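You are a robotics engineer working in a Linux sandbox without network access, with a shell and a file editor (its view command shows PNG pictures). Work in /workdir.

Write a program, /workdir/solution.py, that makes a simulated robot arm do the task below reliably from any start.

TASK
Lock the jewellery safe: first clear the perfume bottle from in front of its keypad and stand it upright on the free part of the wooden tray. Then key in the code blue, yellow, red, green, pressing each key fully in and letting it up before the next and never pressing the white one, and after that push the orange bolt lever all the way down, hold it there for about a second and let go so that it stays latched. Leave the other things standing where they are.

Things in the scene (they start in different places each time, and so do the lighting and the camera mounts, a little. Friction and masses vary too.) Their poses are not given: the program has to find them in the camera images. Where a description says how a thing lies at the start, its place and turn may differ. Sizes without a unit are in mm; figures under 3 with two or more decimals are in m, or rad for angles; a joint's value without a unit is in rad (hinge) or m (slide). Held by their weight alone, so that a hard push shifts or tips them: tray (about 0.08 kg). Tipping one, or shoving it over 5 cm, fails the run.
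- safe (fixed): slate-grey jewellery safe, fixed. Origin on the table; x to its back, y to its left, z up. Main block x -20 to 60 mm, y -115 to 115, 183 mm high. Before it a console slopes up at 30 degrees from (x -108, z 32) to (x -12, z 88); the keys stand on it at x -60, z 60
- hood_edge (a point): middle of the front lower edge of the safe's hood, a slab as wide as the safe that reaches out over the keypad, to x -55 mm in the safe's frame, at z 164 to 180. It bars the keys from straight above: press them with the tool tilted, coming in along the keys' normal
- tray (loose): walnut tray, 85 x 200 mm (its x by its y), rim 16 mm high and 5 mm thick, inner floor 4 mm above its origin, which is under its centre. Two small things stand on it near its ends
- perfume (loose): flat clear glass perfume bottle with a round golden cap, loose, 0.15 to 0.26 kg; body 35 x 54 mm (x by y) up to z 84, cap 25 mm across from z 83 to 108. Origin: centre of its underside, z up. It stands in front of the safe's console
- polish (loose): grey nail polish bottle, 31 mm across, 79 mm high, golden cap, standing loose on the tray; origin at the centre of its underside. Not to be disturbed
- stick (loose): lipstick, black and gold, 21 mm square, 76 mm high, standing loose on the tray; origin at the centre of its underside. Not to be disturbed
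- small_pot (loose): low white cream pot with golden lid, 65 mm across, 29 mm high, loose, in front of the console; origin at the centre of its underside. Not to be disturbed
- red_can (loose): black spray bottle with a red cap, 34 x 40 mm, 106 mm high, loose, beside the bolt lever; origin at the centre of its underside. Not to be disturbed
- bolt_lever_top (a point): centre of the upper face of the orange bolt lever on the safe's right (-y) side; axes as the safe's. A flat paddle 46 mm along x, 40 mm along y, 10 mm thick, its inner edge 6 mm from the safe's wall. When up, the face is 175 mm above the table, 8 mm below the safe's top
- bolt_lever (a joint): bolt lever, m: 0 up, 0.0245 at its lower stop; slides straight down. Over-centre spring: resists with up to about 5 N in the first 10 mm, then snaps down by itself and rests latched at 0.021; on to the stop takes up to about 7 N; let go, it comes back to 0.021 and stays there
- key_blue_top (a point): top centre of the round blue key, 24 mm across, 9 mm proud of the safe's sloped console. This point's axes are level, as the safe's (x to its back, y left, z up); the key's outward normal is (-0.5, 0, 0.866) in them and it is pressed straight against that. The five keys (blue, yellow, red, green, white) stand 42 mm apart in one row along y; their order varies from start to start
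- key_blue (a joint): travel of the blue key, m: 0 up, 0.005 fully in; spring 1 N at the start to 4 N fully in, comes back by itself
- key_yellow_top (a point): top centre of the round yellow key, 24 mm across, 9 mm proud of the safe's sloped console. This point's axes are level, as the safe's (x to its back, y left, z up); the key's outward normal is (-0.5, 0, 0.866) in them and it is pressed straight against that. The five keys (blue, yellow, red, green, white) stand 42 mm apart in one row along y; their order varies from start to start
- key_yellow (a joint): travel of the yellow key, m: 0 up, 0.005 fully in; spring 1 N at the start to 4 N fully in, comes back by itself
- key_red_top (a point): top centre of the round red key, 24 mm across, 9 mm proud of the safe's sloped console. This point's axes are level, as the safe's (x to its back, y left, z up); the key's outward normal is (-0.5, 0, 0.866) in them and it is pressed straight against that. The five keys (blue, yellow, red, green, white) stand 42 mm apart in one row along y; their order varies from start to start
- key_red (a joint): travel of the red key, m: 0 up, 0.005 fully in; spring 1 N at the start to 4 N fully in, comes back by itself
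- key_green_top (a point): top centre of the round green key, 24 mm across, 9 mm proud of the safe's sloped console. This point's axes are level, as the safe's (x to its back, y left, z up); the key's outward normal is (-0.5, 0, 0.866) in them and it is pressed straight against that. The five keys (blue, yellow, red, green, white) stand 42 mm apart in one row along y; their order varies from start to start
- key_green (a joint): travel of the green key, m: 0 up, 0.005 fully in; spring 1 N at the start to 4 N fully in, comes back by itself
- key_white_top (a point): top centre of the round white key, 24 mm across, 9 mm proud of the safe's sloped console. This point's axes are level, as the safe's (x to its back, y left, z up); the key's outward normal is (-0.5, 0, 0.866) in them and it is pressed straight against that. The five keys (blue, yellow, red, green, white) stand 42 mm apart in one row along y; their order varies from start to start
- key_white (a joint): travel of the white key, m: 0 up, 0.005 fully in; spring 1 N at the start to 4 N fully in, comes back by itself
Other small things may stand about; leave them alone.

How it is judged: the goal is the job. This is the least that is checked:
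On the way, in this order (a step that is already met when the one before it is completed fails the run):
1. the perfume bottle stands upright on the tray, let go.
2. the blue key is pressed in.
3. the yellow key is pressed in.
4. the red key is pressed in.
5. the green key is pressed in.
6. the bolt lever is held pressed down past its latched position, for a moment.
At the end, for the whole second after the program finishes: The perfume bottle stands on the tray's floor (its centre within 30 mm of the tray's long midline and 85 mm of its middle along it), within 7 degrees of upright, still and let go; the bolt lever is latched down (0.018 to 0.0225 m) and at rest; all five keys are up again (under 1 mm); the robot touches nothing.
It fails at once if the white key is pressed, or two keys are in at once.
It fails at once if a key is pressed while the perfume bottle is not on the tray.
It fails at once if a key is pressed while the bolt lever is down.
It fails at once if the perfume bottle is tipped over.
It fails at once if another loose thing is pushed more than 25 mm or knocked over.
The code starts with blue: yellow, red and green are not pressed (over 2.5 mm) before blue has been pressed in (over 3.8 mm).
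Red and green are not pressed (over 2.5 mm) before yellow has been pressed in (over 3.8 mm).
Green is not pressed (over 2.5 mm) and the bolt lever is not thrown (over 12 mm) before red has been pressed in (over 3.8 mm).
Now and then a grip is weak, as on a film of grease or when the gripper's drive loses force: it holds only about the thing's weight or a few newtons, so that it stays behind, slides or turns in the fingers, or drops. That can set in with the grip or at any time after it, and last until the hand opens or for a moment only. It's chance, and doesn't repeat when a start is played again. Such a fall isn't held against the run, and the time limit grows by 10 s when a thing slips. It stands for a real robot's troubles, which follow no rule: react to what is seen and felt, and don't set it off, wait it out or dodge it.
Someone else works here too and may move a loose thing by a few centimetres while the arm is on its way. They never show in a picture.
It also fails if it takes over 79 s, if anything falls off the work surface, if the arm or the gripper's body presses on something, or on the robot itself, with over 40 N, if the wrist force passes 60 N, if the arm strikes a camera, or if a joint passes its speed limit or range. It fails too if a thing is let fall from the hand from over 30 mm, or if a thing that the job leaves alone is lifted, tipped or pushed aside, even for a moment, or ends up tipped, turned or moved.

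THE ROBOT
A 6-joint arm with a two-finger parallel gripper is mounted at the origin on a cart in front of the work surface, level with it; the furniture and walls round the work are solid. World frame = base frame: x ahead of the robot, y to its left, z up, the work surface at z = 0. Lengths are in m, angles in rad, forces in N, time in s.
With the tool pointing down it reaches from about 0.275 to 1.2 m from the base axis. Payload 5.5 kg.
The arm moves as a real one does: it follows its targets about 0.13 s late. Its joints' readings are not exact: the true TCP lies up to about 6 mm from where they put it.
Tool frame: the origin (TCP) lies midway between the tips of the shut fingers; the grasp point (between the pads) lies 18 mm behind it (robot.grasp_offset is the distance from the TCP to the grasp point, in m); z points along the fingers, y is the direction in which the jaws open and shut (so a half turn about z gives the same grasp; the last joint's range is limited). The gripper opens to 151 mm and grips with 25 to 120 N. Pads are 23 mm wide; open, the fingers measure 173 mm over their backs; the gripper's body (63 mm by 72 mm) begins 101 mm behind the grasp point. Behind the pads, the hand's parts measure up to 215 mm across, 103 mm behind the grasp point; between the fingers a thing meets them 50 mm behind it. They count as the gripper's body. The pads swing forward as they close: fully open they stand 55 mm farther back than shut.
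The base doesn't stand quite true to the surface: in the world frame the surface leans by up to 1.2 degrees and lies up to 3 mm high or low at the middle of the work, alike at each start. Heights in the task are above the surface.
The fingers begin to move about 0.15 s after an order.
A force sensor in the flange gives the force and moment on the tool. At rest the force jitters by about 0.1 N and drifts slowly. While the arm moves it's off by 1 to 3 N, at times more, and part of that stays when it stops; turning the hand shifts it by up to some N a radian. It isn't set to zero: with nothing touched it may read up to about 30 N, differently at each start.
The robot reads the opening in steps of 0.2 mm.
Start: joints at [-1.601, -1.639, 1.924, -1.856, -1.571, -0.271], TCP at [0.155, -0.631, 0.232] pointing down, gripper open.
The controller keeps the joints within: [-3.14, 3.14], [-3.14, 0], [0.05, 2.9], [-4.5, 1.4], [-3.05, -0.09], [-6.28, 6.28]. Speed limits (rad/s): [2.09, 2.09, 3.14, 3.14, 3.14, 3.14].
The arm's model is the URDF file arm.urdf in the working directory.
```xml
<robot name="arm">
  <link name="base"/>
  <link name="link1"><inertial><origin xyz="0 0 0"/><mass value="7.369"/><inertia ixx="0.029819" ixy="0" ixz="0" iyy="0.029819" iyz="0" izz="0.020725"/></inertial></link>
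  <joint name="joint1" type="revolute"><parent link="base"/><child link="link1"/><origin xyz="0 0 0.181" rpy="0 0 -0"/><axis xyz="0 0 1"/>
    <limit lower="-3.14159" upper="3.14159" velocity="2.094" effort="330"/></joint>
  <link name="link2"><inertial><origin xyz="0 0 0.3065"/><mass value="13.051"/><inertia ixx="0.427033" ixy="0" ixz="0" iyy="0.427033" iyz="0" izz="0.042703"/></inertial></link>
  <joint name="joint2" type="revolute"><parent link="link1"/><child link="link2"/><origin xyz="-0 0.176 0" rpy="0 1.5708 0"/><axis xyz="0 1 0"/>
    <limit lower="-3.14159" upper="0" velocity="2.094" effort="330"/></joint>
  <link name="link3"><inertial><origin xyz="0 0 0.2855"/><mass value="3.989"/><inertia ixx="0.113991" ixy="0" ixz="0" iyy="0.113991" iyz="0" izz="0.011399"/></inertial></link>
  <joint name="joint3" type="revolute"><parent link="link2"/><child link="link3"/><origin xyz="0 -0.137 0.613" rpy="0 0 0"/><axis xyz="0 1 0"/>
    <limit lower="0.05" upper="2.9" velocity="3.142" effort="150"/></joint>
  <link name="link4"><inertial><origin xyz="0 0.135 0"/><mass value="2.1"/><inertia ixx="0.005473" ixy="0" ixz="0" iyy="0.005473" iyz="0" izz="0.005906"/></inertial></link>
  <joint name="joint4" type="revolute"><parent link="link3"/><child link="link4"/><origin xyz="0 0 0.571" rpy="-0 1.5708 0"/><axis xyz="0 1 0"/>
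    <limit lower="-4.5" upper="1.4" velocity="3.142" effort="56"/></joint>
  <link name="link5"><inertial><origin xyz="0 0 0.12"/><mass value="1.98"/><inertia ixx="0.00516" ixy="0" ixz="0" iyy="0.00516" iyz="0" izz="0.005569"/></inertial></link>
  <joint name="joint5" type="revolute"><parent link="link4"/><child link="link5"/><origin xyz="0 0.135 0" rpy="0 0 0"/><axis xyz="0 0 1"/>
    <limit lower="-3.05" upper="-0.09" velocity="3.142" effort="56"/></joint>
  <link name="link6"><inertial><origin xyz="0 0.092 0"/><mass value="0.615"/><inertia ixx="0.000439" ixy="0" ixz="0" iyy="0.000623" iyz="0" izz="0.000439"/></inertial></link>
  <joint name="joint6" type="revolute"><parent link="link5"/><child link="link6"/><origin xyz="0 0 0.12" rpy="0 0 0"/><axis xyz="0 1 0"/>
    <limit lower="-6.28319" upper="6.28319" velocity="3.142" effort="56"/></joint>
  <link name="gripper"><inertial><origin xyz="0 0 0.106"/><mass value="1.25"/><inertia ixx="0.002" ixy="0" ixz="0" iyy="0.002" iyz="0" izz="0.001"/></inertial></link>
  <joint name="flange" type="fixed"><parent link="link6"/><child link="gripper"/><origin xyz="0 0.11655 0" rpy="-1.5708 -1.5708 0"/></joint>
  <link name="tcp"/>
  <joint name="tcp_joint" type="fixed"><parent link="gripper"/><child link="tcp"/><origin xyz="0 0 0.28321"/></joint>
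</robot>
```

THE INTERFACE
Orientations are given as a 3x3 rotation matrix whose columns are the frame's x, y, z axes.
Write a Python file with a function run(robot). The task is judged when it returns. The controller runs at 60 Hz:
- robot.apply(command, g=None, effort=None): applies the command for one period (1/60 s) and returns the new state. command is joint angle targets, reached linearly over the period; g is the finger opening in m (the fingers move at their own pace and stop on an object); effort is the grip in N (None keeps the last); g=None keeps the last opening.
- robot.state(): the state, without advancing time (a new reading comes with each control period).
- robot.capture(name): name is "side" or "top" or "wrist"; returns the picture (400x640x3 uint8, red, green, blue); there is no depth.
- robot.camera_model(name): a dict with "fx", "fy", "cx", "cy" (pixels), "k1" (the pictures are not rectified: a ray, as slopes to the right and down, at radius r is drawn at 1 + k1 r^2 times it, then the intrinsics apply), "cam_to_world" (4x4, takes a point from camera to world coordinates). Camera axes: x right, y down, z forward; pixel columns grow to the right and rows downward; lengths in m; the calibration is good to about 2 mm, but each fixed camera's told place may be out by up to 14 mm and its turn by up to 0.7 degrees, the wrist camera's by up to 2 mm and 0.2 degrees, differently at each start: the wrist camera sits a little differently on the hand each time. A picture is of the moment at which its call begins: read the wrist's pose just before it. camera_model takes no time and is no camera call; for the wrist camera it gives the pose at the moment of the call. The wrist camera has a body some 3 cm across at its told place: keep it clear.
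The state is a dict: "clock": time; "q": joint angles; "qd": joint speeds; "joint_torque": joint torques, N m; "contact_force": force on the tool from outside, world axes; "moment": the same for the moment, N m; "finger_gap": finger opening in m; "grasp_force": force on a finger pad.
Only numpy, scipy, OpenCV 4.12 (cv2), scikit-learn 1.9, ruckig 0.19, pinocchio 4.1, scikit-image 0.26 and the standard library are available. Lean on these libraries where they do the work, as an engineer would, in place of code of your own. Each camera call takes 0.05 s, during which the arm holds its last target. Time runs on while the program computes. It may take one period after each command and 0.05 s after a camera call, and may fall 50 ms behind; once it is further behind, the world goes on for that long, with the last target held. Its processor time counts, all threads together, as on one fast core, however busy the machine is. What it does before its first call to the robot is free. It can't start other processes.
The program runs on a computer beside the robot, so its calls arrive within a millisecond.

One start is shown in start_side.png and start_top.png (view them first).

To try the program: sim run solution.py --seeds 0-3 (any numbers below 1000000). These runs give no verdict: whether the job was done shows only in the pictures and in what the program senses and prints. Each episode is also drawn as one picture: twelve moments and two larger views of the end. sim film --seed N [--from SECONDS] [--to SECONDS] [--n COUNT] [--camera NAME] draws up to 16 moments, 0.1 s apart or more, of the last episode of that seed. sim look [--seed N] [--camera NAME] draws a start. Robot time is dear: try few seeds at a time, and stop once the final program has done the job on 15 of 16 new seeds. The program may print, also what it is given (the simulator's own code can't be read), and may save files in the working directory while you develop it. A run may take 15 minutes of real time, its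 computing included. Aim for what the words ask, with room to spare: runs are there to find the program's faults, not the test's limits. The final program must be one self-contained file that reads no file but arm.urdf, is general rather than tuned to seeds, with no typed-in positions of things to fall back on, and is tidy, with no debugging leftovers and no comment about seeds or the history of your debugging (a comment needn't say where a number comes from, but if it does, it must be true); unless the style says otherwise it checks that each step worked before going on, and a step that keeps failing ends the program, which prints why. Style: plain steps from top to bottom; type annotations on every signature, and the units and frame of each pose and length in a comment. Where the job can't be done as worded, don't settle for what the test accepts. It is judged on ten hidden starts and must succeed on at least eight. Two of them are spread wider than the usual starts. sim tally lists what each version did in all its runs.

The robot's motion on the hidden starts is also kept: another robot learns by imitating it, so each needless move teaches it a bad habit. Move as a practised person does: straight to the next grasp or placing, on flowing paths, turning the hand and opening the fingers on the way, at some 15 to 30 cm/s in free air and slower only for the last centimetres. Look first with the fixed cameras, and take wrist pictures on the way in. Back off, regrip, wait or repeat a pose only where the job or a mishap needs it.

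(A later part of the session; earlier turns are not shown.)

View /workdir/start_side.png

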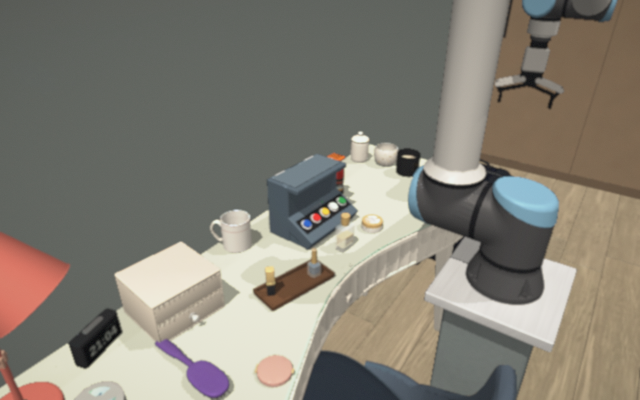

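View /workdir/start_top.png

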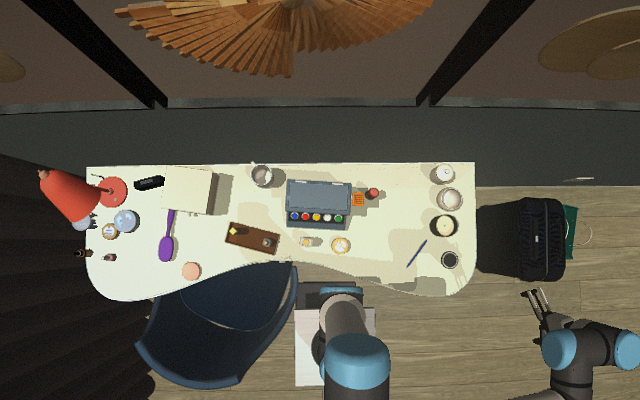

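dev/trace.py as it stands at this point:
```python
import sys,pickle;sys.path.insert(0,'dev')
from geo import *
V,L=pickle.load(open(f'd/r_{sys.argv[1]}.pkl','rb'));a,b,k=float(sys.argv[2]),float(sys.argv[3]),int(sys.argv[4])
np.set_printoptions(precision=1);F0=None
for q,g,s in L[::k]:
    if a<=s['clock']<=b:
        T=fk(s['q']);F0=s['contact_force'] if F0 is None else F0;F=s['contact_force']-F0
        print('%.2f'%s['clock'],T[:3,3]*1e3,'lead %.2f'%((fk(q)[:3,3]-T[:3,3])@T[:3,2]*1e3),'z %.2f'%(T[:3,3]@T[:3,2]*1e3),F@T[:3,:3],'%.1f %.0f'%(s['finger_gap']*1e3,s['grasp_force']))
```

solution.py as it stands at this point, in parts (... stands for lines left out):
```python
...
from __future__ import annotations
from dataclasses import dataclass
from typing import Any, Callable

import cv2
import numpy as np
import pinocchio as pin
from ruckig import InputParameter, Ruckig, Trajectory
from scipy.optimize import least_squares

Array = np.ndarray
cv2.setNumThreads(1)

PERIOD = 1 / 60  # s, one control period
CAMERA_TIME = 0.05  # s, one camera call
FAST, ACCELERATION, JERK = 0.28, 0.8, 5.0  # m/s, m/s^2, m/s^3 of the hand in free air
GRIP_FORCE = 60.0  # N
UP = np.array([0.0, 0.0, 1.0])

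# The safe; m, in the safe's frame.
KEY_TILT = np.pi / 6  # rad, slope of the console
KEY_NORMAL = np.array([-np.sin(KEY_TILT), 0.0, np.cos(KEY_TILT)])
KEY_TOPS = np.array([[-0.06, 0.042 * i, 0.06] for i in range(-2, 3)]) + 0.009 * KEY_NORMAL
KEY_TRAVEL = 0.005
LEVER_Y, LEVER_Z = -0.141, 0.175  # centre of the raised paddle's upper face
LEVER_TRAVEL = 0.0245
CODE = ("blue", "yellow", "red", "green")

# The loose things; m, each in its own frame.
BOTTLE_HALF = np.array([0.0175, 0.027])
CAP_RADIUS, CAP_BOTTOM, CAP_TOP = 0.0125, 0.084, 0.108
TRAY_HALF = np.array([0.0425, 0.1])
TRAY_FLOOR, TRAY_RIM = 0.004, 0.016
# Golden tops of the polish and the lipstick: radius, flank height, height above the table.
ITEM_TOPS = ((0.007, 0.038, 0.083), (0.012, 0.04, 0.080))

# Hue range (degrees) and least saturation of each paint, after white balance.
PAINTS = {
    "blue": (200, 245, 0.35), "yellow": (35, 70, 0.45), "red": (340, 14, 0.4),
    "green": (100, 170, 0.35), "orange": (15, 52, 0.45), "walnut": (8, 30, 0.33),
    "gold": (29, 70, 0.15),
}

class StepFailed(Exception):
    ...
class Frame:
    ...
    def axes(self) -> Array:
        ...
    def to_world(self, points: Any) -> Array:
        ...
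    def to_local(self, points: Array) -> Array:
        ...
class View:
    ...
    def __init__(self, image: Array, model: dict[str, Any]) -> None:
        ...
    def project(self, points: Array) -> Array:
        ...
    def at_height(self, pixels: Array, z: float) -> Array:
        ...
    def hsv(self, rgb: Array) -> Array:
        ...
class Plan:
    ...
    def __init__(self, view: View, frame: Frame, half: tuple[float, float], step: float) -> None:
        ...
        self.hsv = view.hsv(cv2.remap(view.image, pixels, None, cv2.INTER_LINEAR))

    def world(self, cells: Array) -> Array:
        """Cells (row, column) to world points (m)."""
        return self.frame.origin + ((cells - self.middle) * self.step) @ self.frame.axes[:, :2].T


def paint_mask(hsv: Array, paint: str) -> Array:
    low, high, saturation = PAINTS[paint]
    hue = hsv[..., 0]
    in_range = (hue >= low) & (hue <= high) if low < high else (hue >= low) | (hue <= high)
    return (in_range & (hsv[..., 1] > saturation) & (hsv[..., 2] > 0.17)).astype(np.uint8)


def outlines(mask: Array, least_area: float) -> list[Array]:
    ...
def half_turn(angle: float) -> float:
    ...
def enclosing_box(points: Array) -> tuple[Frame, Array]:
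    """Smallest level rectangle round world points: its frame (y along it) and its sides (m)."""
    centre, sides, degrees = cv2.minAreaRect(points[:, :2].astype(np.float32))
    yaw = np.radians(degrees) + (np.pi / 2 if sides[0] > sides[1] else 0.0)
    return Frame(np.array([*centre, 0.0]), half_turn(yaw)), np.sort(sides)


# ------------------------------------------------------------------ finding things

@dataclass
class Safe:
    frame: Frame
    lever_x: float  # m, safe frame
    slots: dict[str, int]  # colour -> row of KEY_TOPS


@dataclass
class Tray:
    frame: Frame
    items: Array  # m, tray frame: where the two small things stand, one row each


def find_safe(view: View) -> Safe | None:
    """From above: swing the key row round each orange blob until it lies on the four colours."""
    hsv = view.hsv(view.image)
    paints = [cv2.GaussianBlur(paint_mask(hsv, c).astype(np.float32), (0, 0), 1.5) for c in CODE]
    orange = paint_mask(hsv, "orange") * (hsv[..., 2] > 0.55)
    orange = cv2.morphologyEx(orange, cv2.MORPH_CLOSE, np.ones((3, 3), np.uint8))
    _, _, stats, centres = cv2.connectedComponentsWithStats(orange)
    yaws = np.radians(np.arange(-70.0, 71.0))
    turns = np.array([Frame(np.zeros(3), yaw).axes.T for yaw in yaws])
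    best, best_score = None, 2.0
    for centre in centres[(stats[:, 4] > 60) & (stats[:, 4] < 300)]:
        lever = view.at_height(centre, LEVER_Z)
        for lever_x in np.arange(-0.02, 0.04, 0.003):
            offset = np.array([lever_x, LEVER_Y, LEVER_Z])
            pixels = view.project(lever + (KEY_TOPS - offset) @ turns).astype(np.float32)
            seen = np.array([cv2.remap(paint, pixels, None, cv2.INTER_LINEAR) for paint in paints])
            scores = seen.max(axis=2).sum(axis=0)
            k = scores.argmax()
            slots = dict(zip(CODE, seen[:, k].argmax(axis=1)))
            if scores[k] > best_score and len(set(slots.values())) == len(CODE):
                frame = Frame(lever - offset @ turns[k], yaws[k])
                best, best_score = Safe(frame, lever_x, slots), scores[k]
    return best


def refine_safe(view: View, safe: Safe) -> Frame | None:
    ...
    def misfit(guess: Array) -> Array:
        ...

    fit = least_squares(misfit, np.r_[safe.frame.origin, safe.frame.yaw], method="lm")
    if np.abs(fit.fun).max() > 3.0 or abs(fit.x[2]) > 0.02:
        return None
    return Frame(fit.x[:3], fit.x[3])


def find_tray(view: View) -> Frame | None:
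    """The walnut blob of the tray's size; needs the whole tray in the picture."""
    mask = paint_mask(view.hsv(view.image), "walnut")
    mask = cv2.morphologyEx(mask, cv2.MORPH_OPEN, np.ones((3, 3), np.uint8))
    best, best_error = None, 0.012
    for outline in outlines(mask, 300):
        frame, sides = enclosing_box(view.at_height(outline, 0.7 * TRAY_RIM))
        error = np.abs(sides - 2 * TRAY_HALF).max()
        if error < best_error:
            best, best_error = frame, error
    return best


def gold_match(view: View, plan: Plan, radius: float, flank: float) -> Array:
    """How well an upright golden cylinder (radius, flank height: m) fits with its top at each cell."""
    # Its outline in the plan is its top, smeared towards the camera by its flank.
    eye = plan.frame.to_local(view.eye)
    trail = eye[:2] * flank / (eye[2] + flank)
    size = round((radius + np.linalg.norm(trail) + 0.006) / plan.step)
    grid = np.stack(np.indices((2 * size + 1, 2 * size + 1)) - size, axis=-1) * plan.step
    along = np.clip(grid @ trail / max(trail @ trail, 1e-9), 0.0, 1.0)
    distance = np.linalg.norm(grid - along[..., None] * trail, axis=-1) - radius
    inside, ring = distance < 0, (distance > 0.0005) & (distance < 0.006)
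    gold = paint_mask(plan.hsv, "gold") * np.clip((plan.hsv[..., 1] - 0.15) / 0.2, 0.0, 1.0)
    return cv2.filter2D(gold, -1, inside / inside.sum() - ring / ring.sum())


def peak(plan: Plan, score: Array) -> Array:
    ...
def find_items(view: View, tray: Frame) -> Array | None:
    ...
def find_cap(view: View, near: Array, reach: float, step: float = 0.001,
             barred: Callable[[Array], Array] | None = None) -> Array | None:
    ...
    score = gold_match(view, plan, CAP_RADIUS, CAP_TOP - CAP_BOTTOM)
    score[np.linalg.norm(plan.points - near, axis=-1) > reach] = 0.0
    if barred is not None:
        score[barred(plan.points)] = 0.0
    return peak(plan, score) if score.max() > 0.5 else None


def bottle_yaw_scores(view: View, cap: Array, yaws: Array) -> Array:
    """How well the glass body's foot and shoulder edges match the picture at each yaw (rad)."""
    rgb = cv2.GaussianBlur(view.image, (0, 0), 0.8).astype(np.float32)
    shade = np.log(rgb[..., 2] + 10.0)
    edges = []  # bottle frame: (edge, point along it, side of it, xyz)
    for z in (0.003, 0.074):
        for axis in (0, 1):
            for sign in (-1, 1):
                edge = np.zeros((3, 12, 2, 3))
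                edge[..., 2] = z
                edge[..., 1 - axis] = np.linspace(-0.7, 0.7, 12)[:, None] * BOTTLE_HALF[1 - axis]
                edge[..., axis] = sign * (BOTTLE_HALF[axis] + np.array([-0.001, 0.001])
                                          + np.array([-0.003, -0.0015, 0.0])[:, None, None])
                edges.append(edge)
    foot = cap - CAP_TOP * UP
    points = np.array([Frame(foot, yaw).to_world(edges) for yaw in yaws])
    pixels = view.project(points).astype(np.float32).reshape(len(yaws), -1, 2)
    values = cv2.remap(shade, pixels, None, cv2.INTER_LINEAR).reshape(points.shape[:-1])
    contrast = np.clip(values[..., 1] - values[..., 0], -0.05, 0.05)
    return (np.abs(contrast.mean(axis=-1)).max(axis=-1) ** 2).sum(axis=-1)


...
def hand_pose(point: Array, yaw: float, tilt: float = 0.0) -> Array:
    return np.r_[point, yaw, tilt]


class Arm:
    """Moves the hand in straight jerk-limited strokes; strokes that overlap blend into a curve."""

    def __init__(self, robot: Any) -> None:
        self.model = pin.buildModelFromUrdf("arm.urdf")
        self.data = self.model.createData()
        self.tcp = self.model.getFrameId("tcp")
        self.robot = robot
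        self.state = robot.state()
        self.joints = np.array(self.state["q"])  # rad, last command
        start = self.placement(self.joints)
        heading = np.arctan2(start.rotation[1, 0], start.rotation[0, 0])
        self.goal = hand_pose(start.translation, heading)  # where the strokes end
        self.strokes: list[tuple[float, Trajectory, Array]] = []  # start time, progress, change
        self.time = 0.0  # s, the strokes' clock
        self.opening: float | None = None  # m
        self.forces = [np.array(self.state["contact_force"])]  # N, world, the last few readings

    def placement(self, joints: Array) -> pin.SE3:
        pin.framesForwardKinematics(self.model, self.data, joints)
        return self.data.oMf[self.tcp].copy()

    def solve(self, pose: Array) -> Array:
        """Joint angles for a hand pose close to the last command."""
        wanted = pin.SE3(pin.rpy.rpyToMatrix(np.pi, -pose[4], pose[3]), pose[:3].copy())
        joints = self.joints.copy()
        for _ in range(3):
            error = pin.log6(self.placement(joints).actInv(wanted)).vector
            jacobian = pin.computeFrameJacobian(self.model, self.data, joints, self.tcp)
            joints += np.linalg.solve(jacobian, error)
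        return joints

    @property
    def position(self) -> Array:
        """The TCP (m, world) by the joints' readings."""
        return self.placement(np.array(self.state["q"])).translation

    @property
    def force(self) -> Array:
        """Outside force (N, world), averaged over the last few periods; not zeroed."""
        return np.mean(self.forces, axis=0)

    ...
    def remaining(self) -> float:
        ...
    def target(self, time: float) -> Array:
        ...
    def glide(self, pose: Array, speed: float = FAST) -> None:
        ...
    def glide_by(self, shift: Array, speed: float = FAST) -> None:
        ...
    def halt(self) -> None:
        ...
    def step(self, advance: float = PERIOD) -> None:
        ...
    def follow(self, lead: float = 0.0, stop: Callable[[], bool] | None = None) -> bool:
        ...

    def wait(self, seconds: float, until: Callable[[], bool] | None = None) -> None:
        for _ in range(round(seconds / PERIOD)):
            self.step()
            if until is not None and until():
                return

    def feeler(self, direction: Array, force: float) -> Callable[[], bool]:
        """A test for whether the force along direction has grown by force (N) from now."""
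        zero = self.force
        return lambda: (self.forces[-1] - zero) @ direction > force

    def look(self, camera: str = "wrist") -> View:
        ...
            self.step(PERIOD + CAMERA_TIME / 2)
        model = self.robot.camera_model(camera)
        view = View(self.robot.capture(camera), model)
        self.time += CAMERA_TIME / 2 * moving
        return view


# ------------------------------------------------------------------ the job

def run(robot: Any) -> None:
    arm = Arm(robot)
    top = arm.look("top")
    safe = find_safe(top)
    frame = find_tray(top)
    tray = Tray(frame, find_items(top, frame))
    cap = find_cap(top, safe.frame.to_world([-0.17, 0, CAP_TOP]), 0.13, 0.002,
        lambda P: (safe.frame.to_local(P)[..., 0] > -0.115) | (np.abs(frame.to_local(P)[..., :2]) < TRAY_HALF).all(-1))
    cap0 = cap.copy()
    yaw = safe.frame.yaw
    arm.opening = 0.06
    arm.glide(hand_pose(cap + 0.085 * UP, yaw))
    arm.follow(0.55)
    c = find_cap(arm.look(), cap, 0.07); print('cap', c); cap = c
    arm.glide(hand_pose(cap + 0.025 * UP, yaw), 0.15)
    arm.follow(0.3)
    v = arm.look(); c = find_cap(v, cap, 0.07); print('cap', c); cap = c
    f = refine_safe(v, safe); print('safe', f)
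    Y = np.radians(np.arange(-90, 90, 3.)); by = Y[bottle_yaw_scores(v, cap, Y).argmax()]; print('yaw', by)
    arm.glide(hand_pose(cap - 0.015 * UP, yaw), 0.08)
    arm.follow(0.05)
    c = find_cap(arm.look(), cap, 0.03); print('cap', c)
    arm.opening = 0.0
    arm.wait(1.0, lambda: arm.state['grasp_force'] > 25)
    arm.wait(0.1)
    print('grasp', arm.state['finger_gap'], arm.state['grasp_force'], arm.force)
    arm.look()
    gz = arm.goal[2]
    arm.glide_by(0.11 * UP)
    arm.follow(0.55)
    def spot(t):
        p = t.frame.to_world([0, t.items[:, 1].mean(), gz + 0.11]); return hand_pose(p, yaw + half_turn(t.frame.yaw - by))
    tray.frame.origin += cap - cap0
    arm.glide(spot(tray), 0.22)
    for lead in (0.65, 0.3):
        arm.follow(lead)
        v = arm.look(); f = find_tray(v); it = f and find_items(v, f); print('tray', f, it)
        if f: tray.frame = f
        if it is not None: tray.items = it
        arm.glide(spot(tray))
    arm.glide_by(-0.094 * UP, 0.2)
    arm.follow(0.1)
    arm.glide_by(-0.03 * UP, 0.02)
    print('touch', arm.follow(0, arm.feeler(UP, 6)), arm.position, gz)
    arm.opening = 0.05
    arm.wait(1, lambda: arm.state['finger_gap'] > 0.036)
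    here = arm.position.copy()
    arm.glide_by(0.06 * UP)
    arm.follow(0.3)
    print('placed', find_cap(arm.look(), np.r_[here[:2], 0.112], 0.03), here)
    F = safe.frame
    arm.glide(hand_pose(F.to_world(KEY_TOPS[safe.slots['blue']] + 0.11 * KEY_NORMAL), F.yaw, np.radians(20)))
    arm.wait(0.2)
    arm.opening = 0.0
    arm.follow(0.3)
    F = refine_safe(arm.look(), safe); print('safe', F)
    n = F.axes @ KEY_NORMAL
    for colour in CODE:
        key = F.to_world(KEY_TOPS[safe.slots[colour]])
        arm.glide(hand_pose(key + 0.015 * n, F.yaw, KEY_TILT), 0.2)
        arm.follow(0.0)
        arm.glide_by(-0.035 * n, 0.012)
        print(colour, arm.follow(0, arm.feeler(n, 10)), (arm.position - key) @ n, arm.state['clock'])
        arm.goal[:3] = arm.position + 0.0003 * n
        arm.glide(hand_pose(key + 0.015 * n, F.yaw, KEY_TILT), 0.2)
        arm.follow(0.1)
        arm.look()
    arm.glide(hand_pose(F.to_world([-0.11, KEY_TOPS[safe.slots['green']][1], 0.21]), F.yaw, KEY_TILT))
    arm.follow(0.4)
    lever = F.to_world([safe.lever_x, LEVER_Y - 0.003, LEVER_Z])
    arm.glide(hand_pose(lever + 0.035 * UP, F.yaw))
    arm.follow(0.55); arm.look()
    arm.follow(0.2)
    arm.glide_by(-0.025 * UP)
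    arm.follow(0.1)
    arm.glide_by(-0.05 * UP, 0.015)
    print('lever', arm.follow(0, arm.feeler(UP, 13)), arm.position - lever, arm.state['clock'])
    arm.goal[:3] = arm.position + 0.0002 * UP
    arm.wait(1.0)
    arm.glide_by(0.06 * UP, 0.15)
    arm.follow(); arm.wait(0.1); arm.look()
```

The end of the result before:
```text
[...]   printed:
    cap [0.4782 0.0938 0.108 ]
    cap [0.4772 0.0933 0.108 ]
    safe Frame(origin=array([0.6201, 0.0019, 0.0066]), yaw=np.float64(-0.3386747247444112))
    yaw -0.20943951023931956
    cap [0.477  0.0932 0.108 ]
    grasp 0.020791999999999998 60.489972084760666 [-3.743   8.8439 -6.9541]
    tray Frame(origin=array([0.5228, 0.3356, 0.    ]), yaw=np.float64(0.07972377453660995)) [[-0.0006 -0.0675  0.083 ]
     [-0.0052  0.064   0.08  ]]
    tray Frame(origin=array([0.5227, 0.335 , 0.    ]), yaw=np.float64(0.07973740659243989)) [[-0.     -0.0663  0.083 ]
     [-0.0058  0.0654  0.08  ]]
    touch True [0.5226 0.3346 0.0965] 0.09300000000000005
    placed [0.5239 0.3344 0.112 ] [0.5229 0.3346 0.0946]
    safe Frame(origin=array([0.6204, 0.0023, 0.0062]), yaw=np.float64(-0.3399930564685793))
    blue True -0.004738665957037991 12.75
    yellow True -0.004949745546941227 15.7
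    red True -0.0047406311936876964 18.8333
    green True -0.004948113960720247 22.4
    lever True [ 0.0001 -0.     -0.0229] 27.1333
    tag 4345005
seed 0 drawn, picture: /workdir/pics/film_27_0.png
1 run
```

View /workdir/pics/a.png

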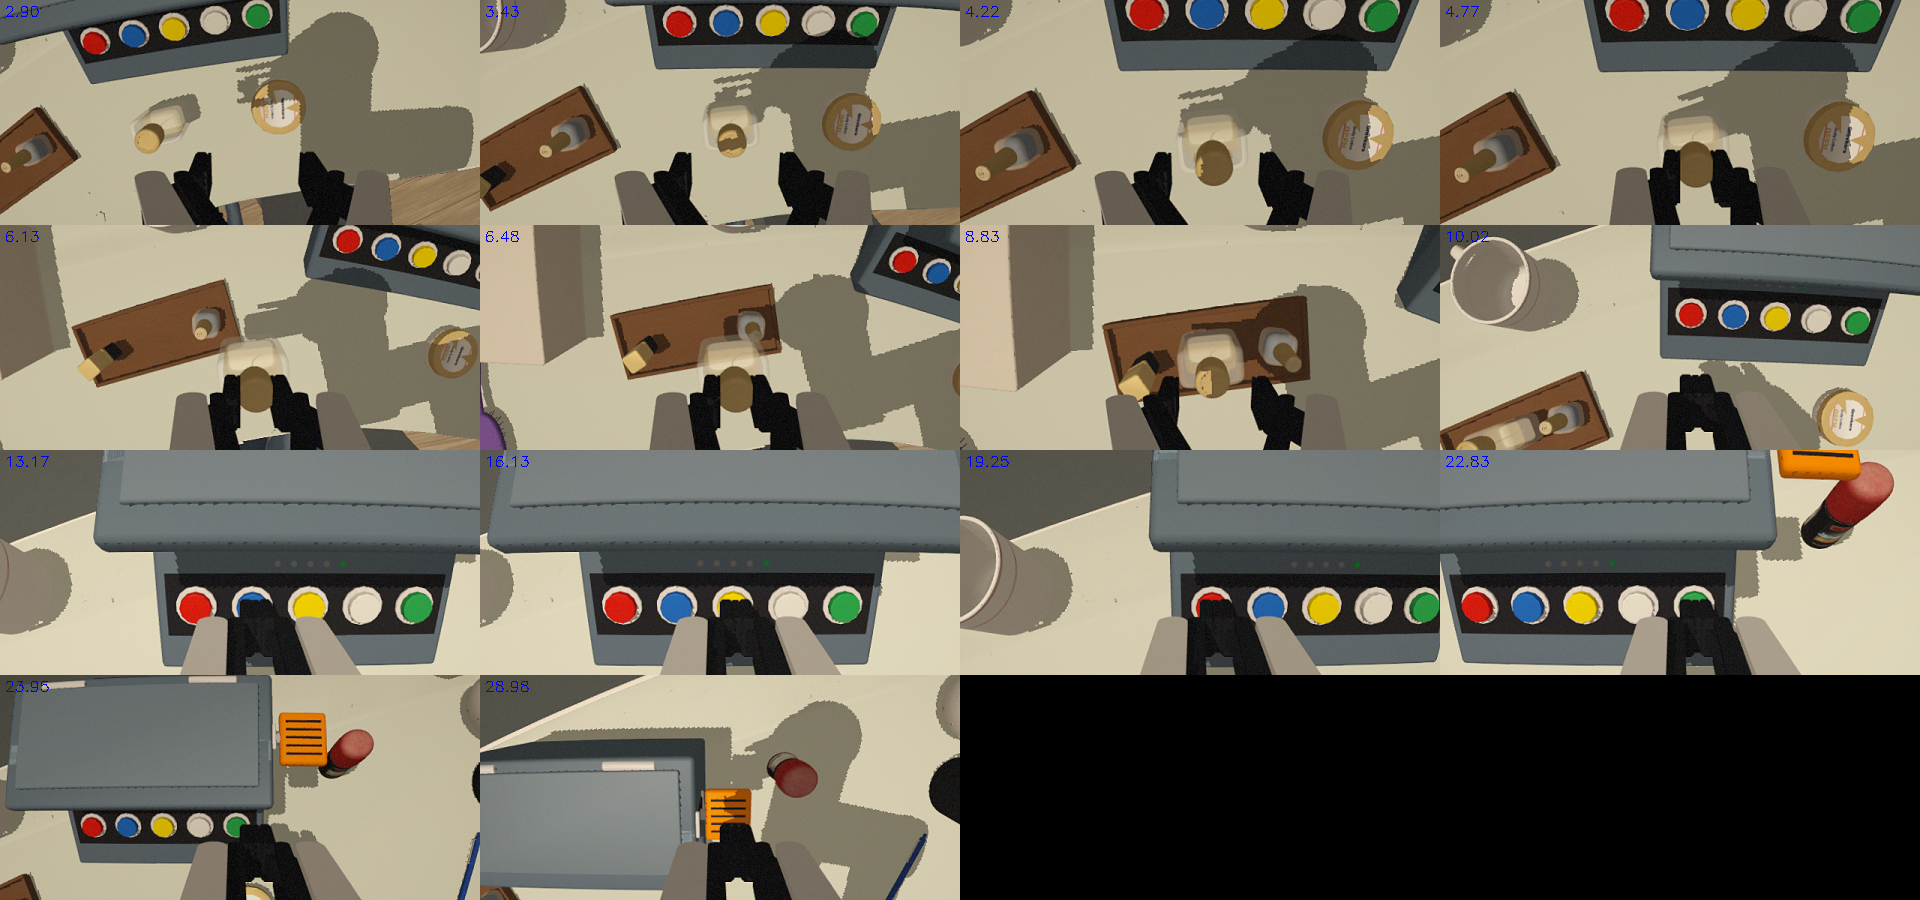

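```bash
cd /workdir; python dev/trace.py 4345005 4.2 5.3 3; echo; python dev/trace.py 4345005 7.2 8.6 3; echo; python dev/trace.py 4345005 21.6 22.6 2; echo; python dev/trace.py 4345005 25.0 28.5 4
```

```text
4.22 [477.1  93.4  95.9] lead 2.86 z -96.03 [0. 0. 0.] 59.9 0
4.32 [477.   93.3  93.5] lead 0.47 z -93.68 [-0.3 -0.1  0.3] 59.9 0
4.37 [477.   93.3  93.2] lead 0.18 z -93.32 [-0.5  0.2  0.4] 59.9 0
4.42 [477.1  93.3  93.1] lead 0.06 z -93.14 [-0.5  0.1  0.1] 59.9 0
4.47 [477.1  93.3  93. ] lead 0.02 z -93.06 [-0.5  0.3  0.5] 53.6 0
4.52 [477.2  93.3  93. ] lead 0.01 z -93.03 [-0.5  0.3  0.3] 45.7 0
4.57 [477.1  93.3  93. ] lead 0.00 z -93.02 [-0.3  0.3  0.2] 37.7 0
4.62 [477.2  93.3  93. ] lead -0.00 z -93.01 [-0.4  0.5  0.3] 29.6 0
4.67 [477.3  93.3  93.1] lead 0.11 z -92.95 [ -2.6  -4.4 -14.8] 22.4 37
4.72 [477.8  93.3  93.6] lead 0.56 z -92.99 [-2.4 -1.1 -7.9] 20.8 60
4.77 [477.7  93.3  93.6] lead 0.57 z -93.03 [-2.5 -1.1 -8.3] 20.8 60
4.87 [477.7  93.3  93.5] lead 0.42 z -93.02 [-2.5 -1.2 -8.4] 20.8 60
4.92 [477.7  93.3  93.6] lead -0.28 z -93.05 [-2.  -1.4 -7.4] 20.8 60
4.97 [477.5  93.3  93.7] lead -2.16 z -93.35 [-1.1 -0.6 -1.6] 20.8 60
5.02 [477.1  93.3  94.1] lead -5.49 z -94.19 [-0.6  0.4  2.9] 20.8 61
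5.07 [476.8  93.3  95.8] lead -9.61 z -96.14 [-0.2  0.6  3.5] 20.8 61
5.12 [476.7  93.4  99.1] lead -14.07 z -99.65 [-1.1  0.5  3.5] 20.8 61
5.17 [476.6  93.4 104.3] lead -18.56 z -104.94 [-0.8  1.8  3.6] 20.8 61
5.22 [476.6  93.4 111.5] lead -22.50 z -112.09 [0.4 0.7 2.7] 20.8 61
5.27 [476.7  93.4 120.4] lead -25.41 z -120.96 [0.5 0.9 2.8] 20.8 61

7.22 [522.6 334.5 131.9] lead 16.57 z -132.23 [0. 0. 0.] 20.8 61
7.27 [522.4 334.5 124.1] lead 12.46 z -124.65 [-0.2  0.1  0.1] 20.8 61
7.32 [522.4 334.4 118.1] lead 8.34 z -118.68 [0.5 0.8 0.2] 20.8 61
7.37 [522.3 334.4 113.7] lead 4.72 z -114.44 [0.3 0.6 0.2] 20.8 61
7.42 [522.2 334.4 111. ] lead 2.75 z -111.75 [-0.2  0.9 -0.1] 20.8 61
7.47 [522.3 334.4 109.5] lead 2.20 z -110.08 [ 0.5  1.  -0.5] 20.8 61
7.52 [522.4 334.5 108.4] lead 2.13 z -108.81 [ 0.8  0.6 -1.1] 20.8 61
7.57 [522.5 334.5 107.4] lead 2.15 z -107.72 [ 0.7  0.4 -1.2] 20.8 61
7.62 [522.6 334.5 106.4] lead 2.17 z -106.67 [ 0.7  0.4 -1.1] 20.8 61
7.67 [522.6 334.5 105.4] lead 2.17 z -105.66 [ 0.6  0.3 -0.6] 20.8 61
7.72 [522.6 334.5 104.4] lead 2.15 z -104.64 [ 0.8  0.2 -0.8] 20.8 61
7.77 [522.6 334.5 103.4] lead 2.17 z -103.64 [ 0.7  0.2 -1. ] 20.8 61
7.82 [522.5 334.5 102.4] lead 2.15 z -102.64 [ 0.7  0.3 -1. ] 20.8 61
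7.87 [522.6 334.5 101.5] lead 2.19 z -101.64 [ 0.7  0.5 -1.4] 20.8 61
7.92 [522.6 334.5 100.4] lead 2.17 z -100.63 [ 0.5 -0.2 -1.4] 20.8 61
7.97 [522.6 334.5  99.4] lead 2.18 z -99.64 [ 0.3  0.8 -1.1] 20.8 61
8.02 [522.6 334.5  98.4] lead 2.18 z -98.63 [ 0.4  0.9 -1.4] 20.8 61
8.07 [522.6 334.5  97.4] lead 2.18 z -97.64 [ 0.3  0.4 -1.3] 20.8 61
8.12 [522.6 334.6  96.5] lead 2.27 z -96.60 [ -1.1  -1.  -14.1] 20.8 62
8.17 [523.4 334.8  96.4] lead 2.09 z -95.45 [ -4.1  -0.  -25.3] 20.8 64
8.22 [523.9 335.   96.3] lead 2.04 z -94.73 [ -5.5   1.1 -30.6] 20.8 64
8.27 [524.2 335.1  96.3] lead 2.04 z -94.42 [ -6.    1.5 -32. ] 20.8 65
8.32 [523.7 334.9  95.6] lead 1.30 z -94.29 [-0.1  0.7 -3.2] 27.1 0
8.37 [522.9 334.6  94.7] lead 0.42 z -94.34 [-0.1  1.5 -2.6] 35.0 0
8.42 [522.8 334.6  94.4] lead 0.11 z -94.31 [-0.1  0.9 -3.2] 43.2 0
8.47 [522.7 334.6  94.3] lead -0.45 z -94.29 [-0.1  0.9 -3.2] 49.5 0
8.52 [522.7 334.5  94.4] lead -1.82 z -94.44 [-0.   0.9 -2.7] 49.9 0
8.57 [522.6 334.5  94.9] lead -4.47 z -95.08 [ 0.3  0.7 -2.3] 49.9 0

21.62 [529.6 -54.6  77.9] lead 1.41 z 191.32 [0. 0. 0.] 0.0 0
21.65 [529.7 -54.7  77.5] lead 1.39 z 191.70 [-0.  -0.3 -0. ] -0.0 0
21.68 [529.9 -54.8  77.2] lead 1.40 z 192.11 [-0.1 -0.1  0.2] -0.0 0
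21.72 [530.1 -54.8  76.8] lead 1.40 z 192.51 [0.2 0.1 0.1] 0.0 0
21.75 [530.3 -54.9  76.4] lead 1.40 z 192.91 [-0.1 -0.7 -0. ] 0.0 0
21.78 [530.5 -55.   76.1] lead 1.40 z 193.31 [ 0.4 -0.4 -0. ] 0.0 0
21.82 [530.7 -55.   75.8] lead 1.41 z 193.71 [ 0.5 -0.4 -0.1] 0.0 0
21.85 [530.9 -55.1  75.5] lead 1.42 z 194.11 [ 0.8 -0.2 -0.3] 0.0 0
21.88 [531.1 -55.2  75.1] lead 1.40 z 194.51 [ 0.5  0.2 -0.7] 0.0 0
21.92 [531.2 -55.2  74.7] lead 1.41 z 194.91 [ 0.5  0.1 -0.8] 0.0 0
21.95 [531.4 -55.3  74.4] lead 1.40 z 195.31 [ 0.1  0.1 -1.3] 0.0 0
21.98 [531.6 -55.4  74. ] lead 1.41 z 195.71 [-0.3  0.2 -1.8] 0.0 1
22.02 [531.8 -55.4  73.7] lead 1.40 z 196.11 [-0.2  0.1 -1.6] 0.0 1
22.05 [532.  -55.5  73.4] lead 1.41 z 196.52 [-0.3  0.2 -2.4] 0.0 1
22.08 [532.2 -55.6  73. ] lead 1.42 z 196.92 [ 0.   0.2 -2.4] 0.0 1
22.12 [532.4 -55.6  72.7] lead 1.42 z 197.32 [-0.1  0.3 -2.3] 0.0 1
22.15 [532.6 -55.7  72.3] lead 1.43 z 197.73 [-0.6  0.1 -2.5] 0.0 1
22.18 [532.8 -55.8  72. ] lead 1.44 z 198.13 [-0.5  0.2 -2.6] 0.0 1
22.22 [533.  -55.8  71.7] lead 1.44 z 198.53 [-0.4  0.2 -3. ] 0.0 1
22.25 [533.2 -55.9  71.3] lead 1.43 z 198.93 [-0.9  0.4 -3.3] 0.0 1
22.28 [533.4 -56.   71. ] lead 1.45 z 199.34 [-0.7  0.  -3.5] 0.0 2
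22.32 [533.5 -56.   70.7] lead 1.45 z 199.74 [-0.6 -0.2 -3.9] 0.0 2
22.35 [533.7 -56.1  70.3] lead 1.45 z 200.15 [-0.8 -0.3 -4. ] 0.0 2
22.38 [533.9 -56.2  70. ] lead 1.45 z 200.54 [-1.1 -0.2 -6.5] 0.0 3
22.42 [534.2 -56.3  69.7] lead -0.47 z 200.97 [ -5.2  -0.2 -19.8] 0.0 10
22.45 [534.3 -56.3  69.5] lead -0.81 z 201.27 [ -7.8  -0.4 -29.5] 0.0 15
22.48 [534.2 -56.3  69.7] lead -1.03 z 201.09 [ -6.9   0.1 -25. ] 0.0 12
22.52 [534.1 -56.2  69.9] lead -1.59 z 200.77 [ -4.4  -0.5 -15. ] 0.0 7
22.55 [533.9 -56.2  70.1] lead -2.73 z 200.36 [-1.2  0.2 -3.2] 0.0 2
22.58 [533.6 -56.1  70.6] lead -4.20 z 199.78 [-0.5  0.1 -3.1] 0.0 2

25.05 [ 576.2 -134.8  189.3] lead 1.76 z -189.37 [0. 0. 0.] 0.0 0
25.12 [ 576.2 -134.7  188.3] lead 1.74 z -188.35 [-0.2  0.1  0.1] -0.0 0
25.18 [ 576.2 -134.7  187.3] lead 1.74 z -187.34 [-0.3 -0.   0.3] -0.0 0
25.25 [ 576.2 -134.8  186.3] lead 1.75 z -186.31 [0.1 0.3 0. ] 0.0 0
25.32 [ 576.2 -134.8  185.3] lead 1.76 z -185.32 [-0.5 -0.2 -0.2] 0.0 0
25.38 [ 576.2 -134.8  184.3] lead 1.76 z -184.33 [-0.3 -0.3  0.1] -0.0 0
25.45 [ 576.2 -134.8  183.3] lead 1.76 z -183.32 [-0.1 -0.3 -0.1] 0.0 0
25.52 [ 576.2 -134.8  182.4] lead 1.83 z -182.37 [-1.8 -0.3 -3.3] 0.0 2
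25.58 [ 576.2 -134.8  181.5] lead 1.92 z -181.39 [-1.6 -0.3 -3.8] 0.0 2
25.65 [ 576.3 -134.8  180.5] lead 1.96 z -180.40 [-2.2 -0.2 -4.6] 0.0 2
25.72 [ 576.3 -134.8  179.5] lead 1.97 z -179.40 [-2.9 -0.3 -5. ] 0.0 2
25.78 [ 576.3 -134.8  178.6] lead 2.01 z -178.40 [-2.2 -0.4 -5.1] 0.0 2
25.85 [ 576.3 -134.9  177.6] lead 1.99 z -177.38 [-1.9  0.2 -4.3] 0.0 2
25.92 [ 576.3 -134.9  176.6] lead 2.00 z -176.37 [-1.2 -0.1 -3.2] 0.0 1
25.98 [ 576.3 -134.9  175.5] lead 1.95 z -175.34 [-0.6  0.1 -2.9] 0.0 1
26.05 [ 576.3 -134.9  174.5] lead 1.91 z -174.29 [ 0.1  0.1 -1.5] 0.0 0
26.12 [ 576.2 -134.8  173.4] lead 1.83 z -173.32 [-0.   0.  -0.7] 0.0 0
26.18 [ 576.2 -134.8  172.3] lead 1.75 z -172.32 [-0.3  0.  -0.3] 0.0 0
26.25 [ 576.2 -134.8  171.3] lead 1.75 z -171.32 [-0.2  0.1 -0.3] 0.0 0
26.32 [ 576.2 -134.8  170.3] lead 1.74 z -170.32 [-0.4  0.3  0.1] 0.0 0
26.38 [ 576.2 -134.8  169.3] lead 1.78 z -169.32 [-0.6  0.7  0.2] 0.0 0
26.45 [ 576.2 -134.8  168.3] lead 1.74 z -168.31 [-0.4  0.3 -0.1] 0.0 0
26.52 [ 576.2 -134.8  167.3] lead 1.75 z -167.33 [-0.7 -0.1 -0.3] 0.0 0
26.58 [ 576.2 -134.8  166.3] lead 1.74 z -166.33 [-0.6  0.3 -0.1] 0.0 0
26.65 [ 576.2 -134.8  165.3] lead 1.73 z -165.31 [-0.5  0.2  0.1] 0.0 0
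26.72 [ 576.2 -134.8  164.3] lead 1.77 z -164.32 [-0.5  0.1  0.1] 0.0 0
26.78 [ 576.2 -134.8  163.3] lead 1.75 z -163.32 [-0.   0.6 -0.1] 0.0 0
26.85 [ 576.2 -134.8  162.3] lead 1.75 z -162.32 [-0.8  0.5 -0.1] -0.0 0
26.92 [ 576.2 -134.8  161.3] lead 1.76 z -161.31 [-0.5  0.1 -0.8] 0.0 0
26.98 [ 576.2 -134.8  160.4] lead 1.83 z -160.34 [-1.7  0.2 -2.6] 0.0 1
27.05 [ 576.2 -134.8  159.5] lead 1.91 z -159.39 [-2.3 -0.4 -4.4] 0.0 2
27.12 [ 576.3 -134.8  158.6] lead 2.00 z -158.42 [-3.1 -1.1 -5.9] 0.0 3
27.18 [ 576.4 -134.9  158.2] lead -0.34 z -157.85 [-14.   -2.1 -25.5] 0.0 13
27.25 [ 576.3 -134.8  158.5] lead -0.02 z -158.29 [-4.5 -0.9 -6.2] 0.0 3
27.32 [ 576.3 -134.8  158.7] lead 0.13 z -158.51 [-3.9 -1.  -5.6] 0.0 3
27.38 [ 576.3 -134.8  158.7] lead 0.21 z -158.63 [-3.8 -0.9 -5.5] 0.0 3
27.45 [ 576.3 -134.8  158.8] lead 0.22 z -158.65 [-3.6 -0.8 -5.4] 0.0 3
27.52 [ 576.3 -134.8  158.8] lead 0.23 z -158.68 [-3.5 -1.1 -5.5] 0.0 3
27.58 [ 576.3 -134.8  158.8] lead 0.22 z -158.68 [-3.4 -0.9 -5.5] 0.0 3
27.65 [ 576.3 -134.8  158.8] lead 0.24 z -158.68 [-3.4 -0.9 -5.4] 0.0 3
27.72 [ 576.3 -134.8  158.8] lead 0.23 z -158.67 [-3.4 -1.  -5.2] 0.0 3
27.78 [ 576.3 -134.8  158.8] lead 0.25 z -158.69 [-3.5 -1.1 -5.5] 0.0 3
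27.85 [ 576.3 -134.8  158.8] lead 0.23 z -158.68 [-3.7 -0.9 -5.4] 0.0 3
27.92 [ 576.3 -134.8  158.8] lead 0.23 z -158.69 [-3.5 -0.9 -5.6] 0.0 3
27.98 [ 576.3 -134.8  158.8] lead 0.24 z -158.69 [-3.7 -0.8 -5.4] 0.0 3
28.05 [ 576.3 -134.8  158.8] lead 0.26 z -158.68 [-3.6 -0.9 -5.5] 0.0 3
28.12 [ 576.3 -134.8  158.8] lead 0.24 z -158.68 [-3.7 -0.9 -5.4] 0.0 3
28.18 [ 576.3 -134.8  158.8] lead 0.12 z -158.68 [-3.5 -1.  -5.4] 0.0 3
28.25 [ 576.3 -134.8  158.8] lead -1.03 z -158.75 [-3.1 -0.9 -4.9] 0.0 3
28.32 [ 576.2 -134.8  159.4] lead -4.25 z -159.45 [-2.6 -1.  -3.2] 0.0 2
28.38 [ 576.2 -134.7  161.5] lead -9.20 z -161.74 [ 0.6 -0.4  1.1] 0.0 0
28.45 [ 576.  -134.7  166.2] lead -13.77 z -166.66 [-0.8 -0.2  1.9] 0.0 0
```

```bash
cd /workdir; python - <<'E'
s=open('solution.py').read()
s=s[:s.index('# ------------------------------------------------------------------ the job')]
s=s.replace('''def paint_mask(hsv: Array, paint: str) -> Array:
    low, high, saturation = PAINTS[paint]
''','''def paint_mask(hsv: Array, paint: str, stricter: float = 0.0) -> Array:
    """1 where the picture shows the paint; stricter is added to its least saturation."""
    low, high, saturation = PAINTS[paint]
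    saturation += stricter
''')
a=s.index('    mask = paint_mask(view.hsv(view.image), "walnut")');b=s.index('def gold_match')
s=s[:a]+'''    hsv = view.hsv(view.image)
    best, best_error = None, 0.012  # m
    for stricter in (0.0, 0.1):  # the stricter mask parts the tray from a wooden floor behind it
        mask = paint_mask(hsv, "walnut", stricter)
        mask = cv2.morphologyEx(mask, cv2.MORPH_OPEN, np.ones((3, 3), np.uint8))
        for outline in outlines(mask, 300):
            frame, sides = enclosing_box(view.at_height(outline, 0.7 * TRAY_RIM))
            error = np.abs(sides - 2 * TRAY_HALF).max()
            if error < best_error:
                best, best_error = frame, error
    return best


'''+s[b:]
s=s.replace("best, best_score = None, 2.0","best, best_score = None, 1.0")
s=s.replace('''def find_tray(''','''def lever_outline(view: View, safe: Safe) -> Array | None:
    """The orange paddle's outline (m, safe frame), taken to lie at the raised paddle's height."""
    middle = Frame(safe.frame.to_world([safe.lever_x, LEVER_Y, LEVER_Z]), safe.frame.yaw)
    plan = Plan(view, middle, (0.045, 0.04), 0.0005)
    orange = cv2.morphologyEx(paint_mask(plan.hsv, "orange"), cv2.MORPH_CLOSE, np.ones((9, 1)))
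    blobs = outlines(orange, 1000)
    return safe.frame.to_local(plan.world(blobs[0][:, ::-1])) if blobs else None


def find_tray(''')
s=s.replace('''    items: Array  # m, tray frame: where the two small things stand, one row each
''','''    items: Array  # m, tray frame: where the two small things stand, one row each

    @property
    def free_spot(self) -> Array:
        """The point of the floor (m, world) on the long midline, midway between the two things."""
        return self.frame.to_world([0.0, self.items[:, 1].mean(), TRAY_FLOOR])

    def covers(self, points: Array) -> Array:
        return (np.abs(self.frame.to_local(points)[..., :2]) < TRAY_HALF).all(axis=-1)

    def near_items(self, points: Array) -> Array:
        offsets = self.frame.to_local(points)[..., None, :2] - self.items[:, :2]
        return np.linalg.norm(offsets, axis=-1).min(axis=-1) < 0.026


@dataclass
class Grip:
    """How the bottle sits in the hand when gripped."""
    offset: Array  # m, from the TCP to the cap's top centre, in the hand's level frame
    turn: float  # rad, the bottle's yaw less the hand's
''')
a=s.index('def bottle_yaw_scores');
s=s.replace('''def bottle_yaw_scores(view: View, cap: Array, yaws: Array) -> Array:
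    """How well the glass body's foot and shoulder edges match the picture at each yaw (rad)."""
''','''def find_bottle_yaw(views: list[View], cap: Array) -> float:
    """The yaw (rad, world) at which the glass body under cap (m, world) best fits the pictures."""
    yaws = np.radians(np.arange(-90.0, 90.0, 3.0))
    scores = sum(bottle_edge_scores(view, cap, yaws) for view in views)
    return yaws[gaussian_filter1d(scores, 1.0, mode="wrap").argmax()]


def bottle_edge_scores(view: View, cap: Array, yaws: Array) -> Array:
    """Contrast along the glass body's foot and shoulder edges for each of the yaws (rad)."""
''').replace("from scipy.optimize","from scipy.ndimage import gaussian_filter1d\nfrom scipy.optimize")
s=s.replace("edges = []  # bottle frame: (edge, point along it, side of it, xyz)","edges = []  # m, bottle frame; axes: edge, inset, point along it, side of it, xyz")
s=s.replace('''    def feeler(''','''    def ease(self, outward: Array) -> None:
        """After a touch, take back the target's lead over the hand along outward (unit, world)."""
        self.goal[:3] += outward * ((self.position - self.goal[:3]) @ outward - 0.0003)

    def feeler(''')
s=s.replace('''    @property
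    def force(self)''','''    @property
    def level_frame(self) -> Frame:
        """The level frame at the TCP with the hand's yaw, by the joints' readings."""
        hand = self.placement(np.array(self.state["q"]))
        return Frame(hand.translation, np.arctan2(hand.rotation[1, 0], hand.rotation[0, 0]))

    @property
    def force(self)''')
s=s.replace('''        start = self.placement(self.joints)
        heading = np.arctan2(start.rotation[1, 0], start.rotation[0, 0])
        self.goal = hand_pose(start.translation, heading)  # where the strokes end
''','''        self.goal = hand_pose(self.position, self.level_frame.yaw)  # where the strokes end
''').replace("return self.placement(np.array(self.state[\"q\"])).translation","return self.level_frame.origin")
s=s.replace('''CODE = (''','''HOOD_X, SAFE_HALF_WIDTH = -0.055, 0.115
CODE = (''').replace("LEVER_TRAVEL = 0.0245","LEVER_SIZE = np.array([0.046, 0.040])\nLEVER_TRAVEL = 0.0245")
s=s.replace('''# Hue range''','''# How the bottle is handled; m.
OPENING = 0.06  # of the fingers round the cap
GRIP_DEPTH = 0.015  # of the fingertips below the cap's top
HOVER = 0.025  # of the fingertips above the cap's top for the last look
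CARRY_HEIGHT = 0.11  # of the bottle's foot above the table: clears the things on the tray

# Hue range''')
s+='''# ------------------------------------------------------------------ the job

def survey(arm: Arm) -> tuple[Safe, Tray, Array]:
    """Find the safe, the tray and the perfume's cap (m, world) with the overhead camera."""
    for _ in range(3):
        view = arm.look("top")
        safe, frame = find_safe(view), find_tray(view)
        items = None if frame is None else find_items(view, frame)
        if safe is None or items is None:
            continue
        tray = Tray(frame, items)
        cap = find_cap(view, safe.frame.to_world([-0.17, 0.0, CAP_TOP]), 0.14,
                       lambda points: on_safe(safe, points) | tray.covers(points), 0.002)
        if cap is not None:
            return safe, tray, cap
    raise StepFailed("the overhead camera does not show the safe, the tray and the perfume")


def on_safe(safe: Safe, points: Array) -> Array:
    """Which world points (m) lie over the safe or its console."""
    local = safe.frame.to_local(points)
    return (local[..., 0] > -0.112) & (np.abs(local[..., 1]) < SAFE_HALF_WIDTH)


def look_for_cap(view: View, safe: Safe, tray: Tray, near: Array, reach: float) -> Array | None:
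    """The cap of the standing bottle (m, world) within reach (m) of near."""
    return find_cap(view, near, reach, lambda points: on_safe(safe, points) | tray.near_items(points))


def glide_past_safe(arm: Arm, safe: Safe, pose: Array, clearance: float, speed: float) -> None:
    """Glide to pose, bending the path to stay clearance (m) off the hood's front corners."""
    start, end = safe.frame.to_local(arm.goal[:3]), safe.frame.to_local(pose[:3])
    for side in (-1, 1):
        corner_y = side * (SAFE_HALF_WIDTH + clearance / 2)
        if (start[1] - corner_y) * (end[1] - corner_y) < 0:
            share = (corner_y - start[1]) / (end[1] - start[1])
            excess = start[0] + share * (end[0] - start[0]) - (HOOD_X - clearance)
            if excess > 0.005:
                via = arm.goal + share * (pose - arm.goal)
                via[:3] -= excess * safe.frame.axes[:, 0]
                arm.glide(via, speed)
                arm.follow(0.45)
                break
    arm.glide(pose, speed)


def push_to_stop(arm: Arm, stop: Array, outward: Array, margin: float, speed: float,
                 force: float) -> float | None:
    """Move against outward (unit, world) until a hard stop expected at stop (m, world) is felt.

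    The hand goes at speed (m/s) until margin (m) short of it, then creeps until the force has
    grown by force (N). Returns how far (m) short of stop it was felt, or None if it wasn't.
    """
    arm.glide(np.r_[stop + margin * outward, arm.goal[3:]], speed)
    felt = arm.follow(0.08, arm.feeler(outward, force + 7.0))
    if not felt:
        arm.glide_by(-(2 * margin + 0.003) * outward, max(0.006, 1.6 * margin))
        felt = arm.follow(0.0, arm.feeler(outward, force))
    if not felt:
        return None
    arm.ease(outward)
    return float((arm.position - stop) @ outward)


def reach_for_bottle(arm: Arm, safe: Safe, tray: Tray, cap: Array) -> Array:
    """Swing over to above the cap (m, world); returns its place as the wrist camera sees it."""
    arm.opening = OPENING
    arm.glide(hand_pose(cap + 0.085 * UP, safe.frame.yaw))
    arm.follow(0.55)
    seen = look_for_cap(arm.look(), safe, tray, cap, 0.08)
    if seen is None:
        return cap
    if np.linalg.norm(seen - cap) < 0.025:  # the overhead camera's error, shared by all it saw
        tray.frame.origin += seen - cap
    return seen


def grip_bottle(arm: Arm, safe: Safe, tray: Tray, cap: Array) -> Grip | None:
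    """Come down on the cap (m, world), following it in the wrist camera, and shut the fingers."""
    yaw = arm.goal[3]
    arm.opening = OPENING
    for _ in range(5):
        arm.glide(hand_pose(cap + HOVER * UP, yaw), 0.18)
        arm.follow(0.3)
        above = arm.look()
        seen = look_for_cap(above, safe, tray, cap, 0.08)
        if seen is not None:
            settled, cap = np.linalg.norm(seen - cap) < 0.008, seen
            if settled:
                break
    else:
        print("The perfume's cap is not seen standing still under the hand.")
        return None

    arm.glide(hand_pose(cap - GRIP_DEPTH * UP, yaw), 0.08)
    if arm.follow(0.08, arm.feeler(UP, 10.0)):
        print("The fingers met something on the way down to the cap.")
        return None
    between = arm.look()
    seen = look_for_cap(between, safe, tray, cap, 0.02)
    if seen is None or np.linalg.norm(seen - cap) > 0.006:
        print("The cap is not between the fingers.")
        return None

    arm.opening = 0.0
    arm.wait(0.1)
    turn = half_turn(find_bottle_yaw([above, between], seen) - yaw)
    arm.wait(1.0, lambda: arm.state["grasp_force"] > 0.9 * GRIP_FORCE or hand_empty(arm))
    if hand_empty(arm) or arm.state["finger_gap"] > 2 * CAP_RADIUS + 0.005:
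        print("The fingers did not shut on the cap.")
        return None
    return Grip(np.array([arm.level_frame.to_local(seen)[0], 0.0, GRIP_DEPTH]), turn)


def hand_empty(arm: Arm) -> bool:
    return arm.state["finger_gap"] < 0.014


def measure_slide(view: View, hand: Frame, grip: Grip) -> float:
    """How far (m) the cap has slid down in the fingers; hand is the level frame at the picture."""
    expected = hand.to_world(grip.offset)
    seen = find_cap(view, expected, 0.015)
    if seen is None:
        return 0.0
    eye, drift = hand.to_local(view.eye), hand.to_local(seen)[0] - grip.offset[0]
    return float(np.clip(drift * (eye[2] - GRIP_DEPTH) / (eye[0] - grip.offset[0] - drift), 0, 0.02))


def carry_to_tray(arm: Arm, safe: Safe, tray: Tray, grip: Grip) -> bool:
    """Lift the bottle, line it up with the tray's free spot and set it down. False if it is lost."""
    def dropped() -> bool:
        return hand_empty(arm)

    def over_spot() -> Array:
        yaw = arm.goal[3] + half_turn(tray.frame.yaw - grip.turn - arm.goal[3])
        return hand_pose(np.r_[tray.free_spot[:2], held_height + CARRY_HEIGHT], yaw)

    held_height = CAP_TOP - GRIP_DEPTH  # m, of the TCP above the bottle's foot
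    arm.glide(np.r_[arm.goal[:2], held_height + CARRY_HEIGHT, arm.goal[3:]], 0.22)
    if arm.follow(0.55, dropped):
        return False
    glide_past_safe(arm, safe, over_spot(), 0.065, 0.22)

    # Correct the aim on the way in; go down only once a look from close by has confirmed it.
    for lead in (0.65, 0.3, 0.15, 0.0, 0.0):
        if arm.follow(lead, dropped):
            return False
        view = arm.look()
        frame = find_tray(view)
        items = None if frame is None else find_items(view, frame)
        if frame is None:
            continue
        aim = tray.free_spot
        tray.frame, tray.items = frame, tray.items if items is None else items
        arm.glide(over_spot())
        if lead < 0.5 and np.linalg.norm(tray.free_spot - aim) < 0.008:
            break
    else:
        print("The tray is not seen from above it.")
        return False
    return True


def move_perfume(arm: Arm, safe: Safe, tray: Tray, cap: Array) -> None:
    pass
'''
open('solution.py','w').write(s)
E
```

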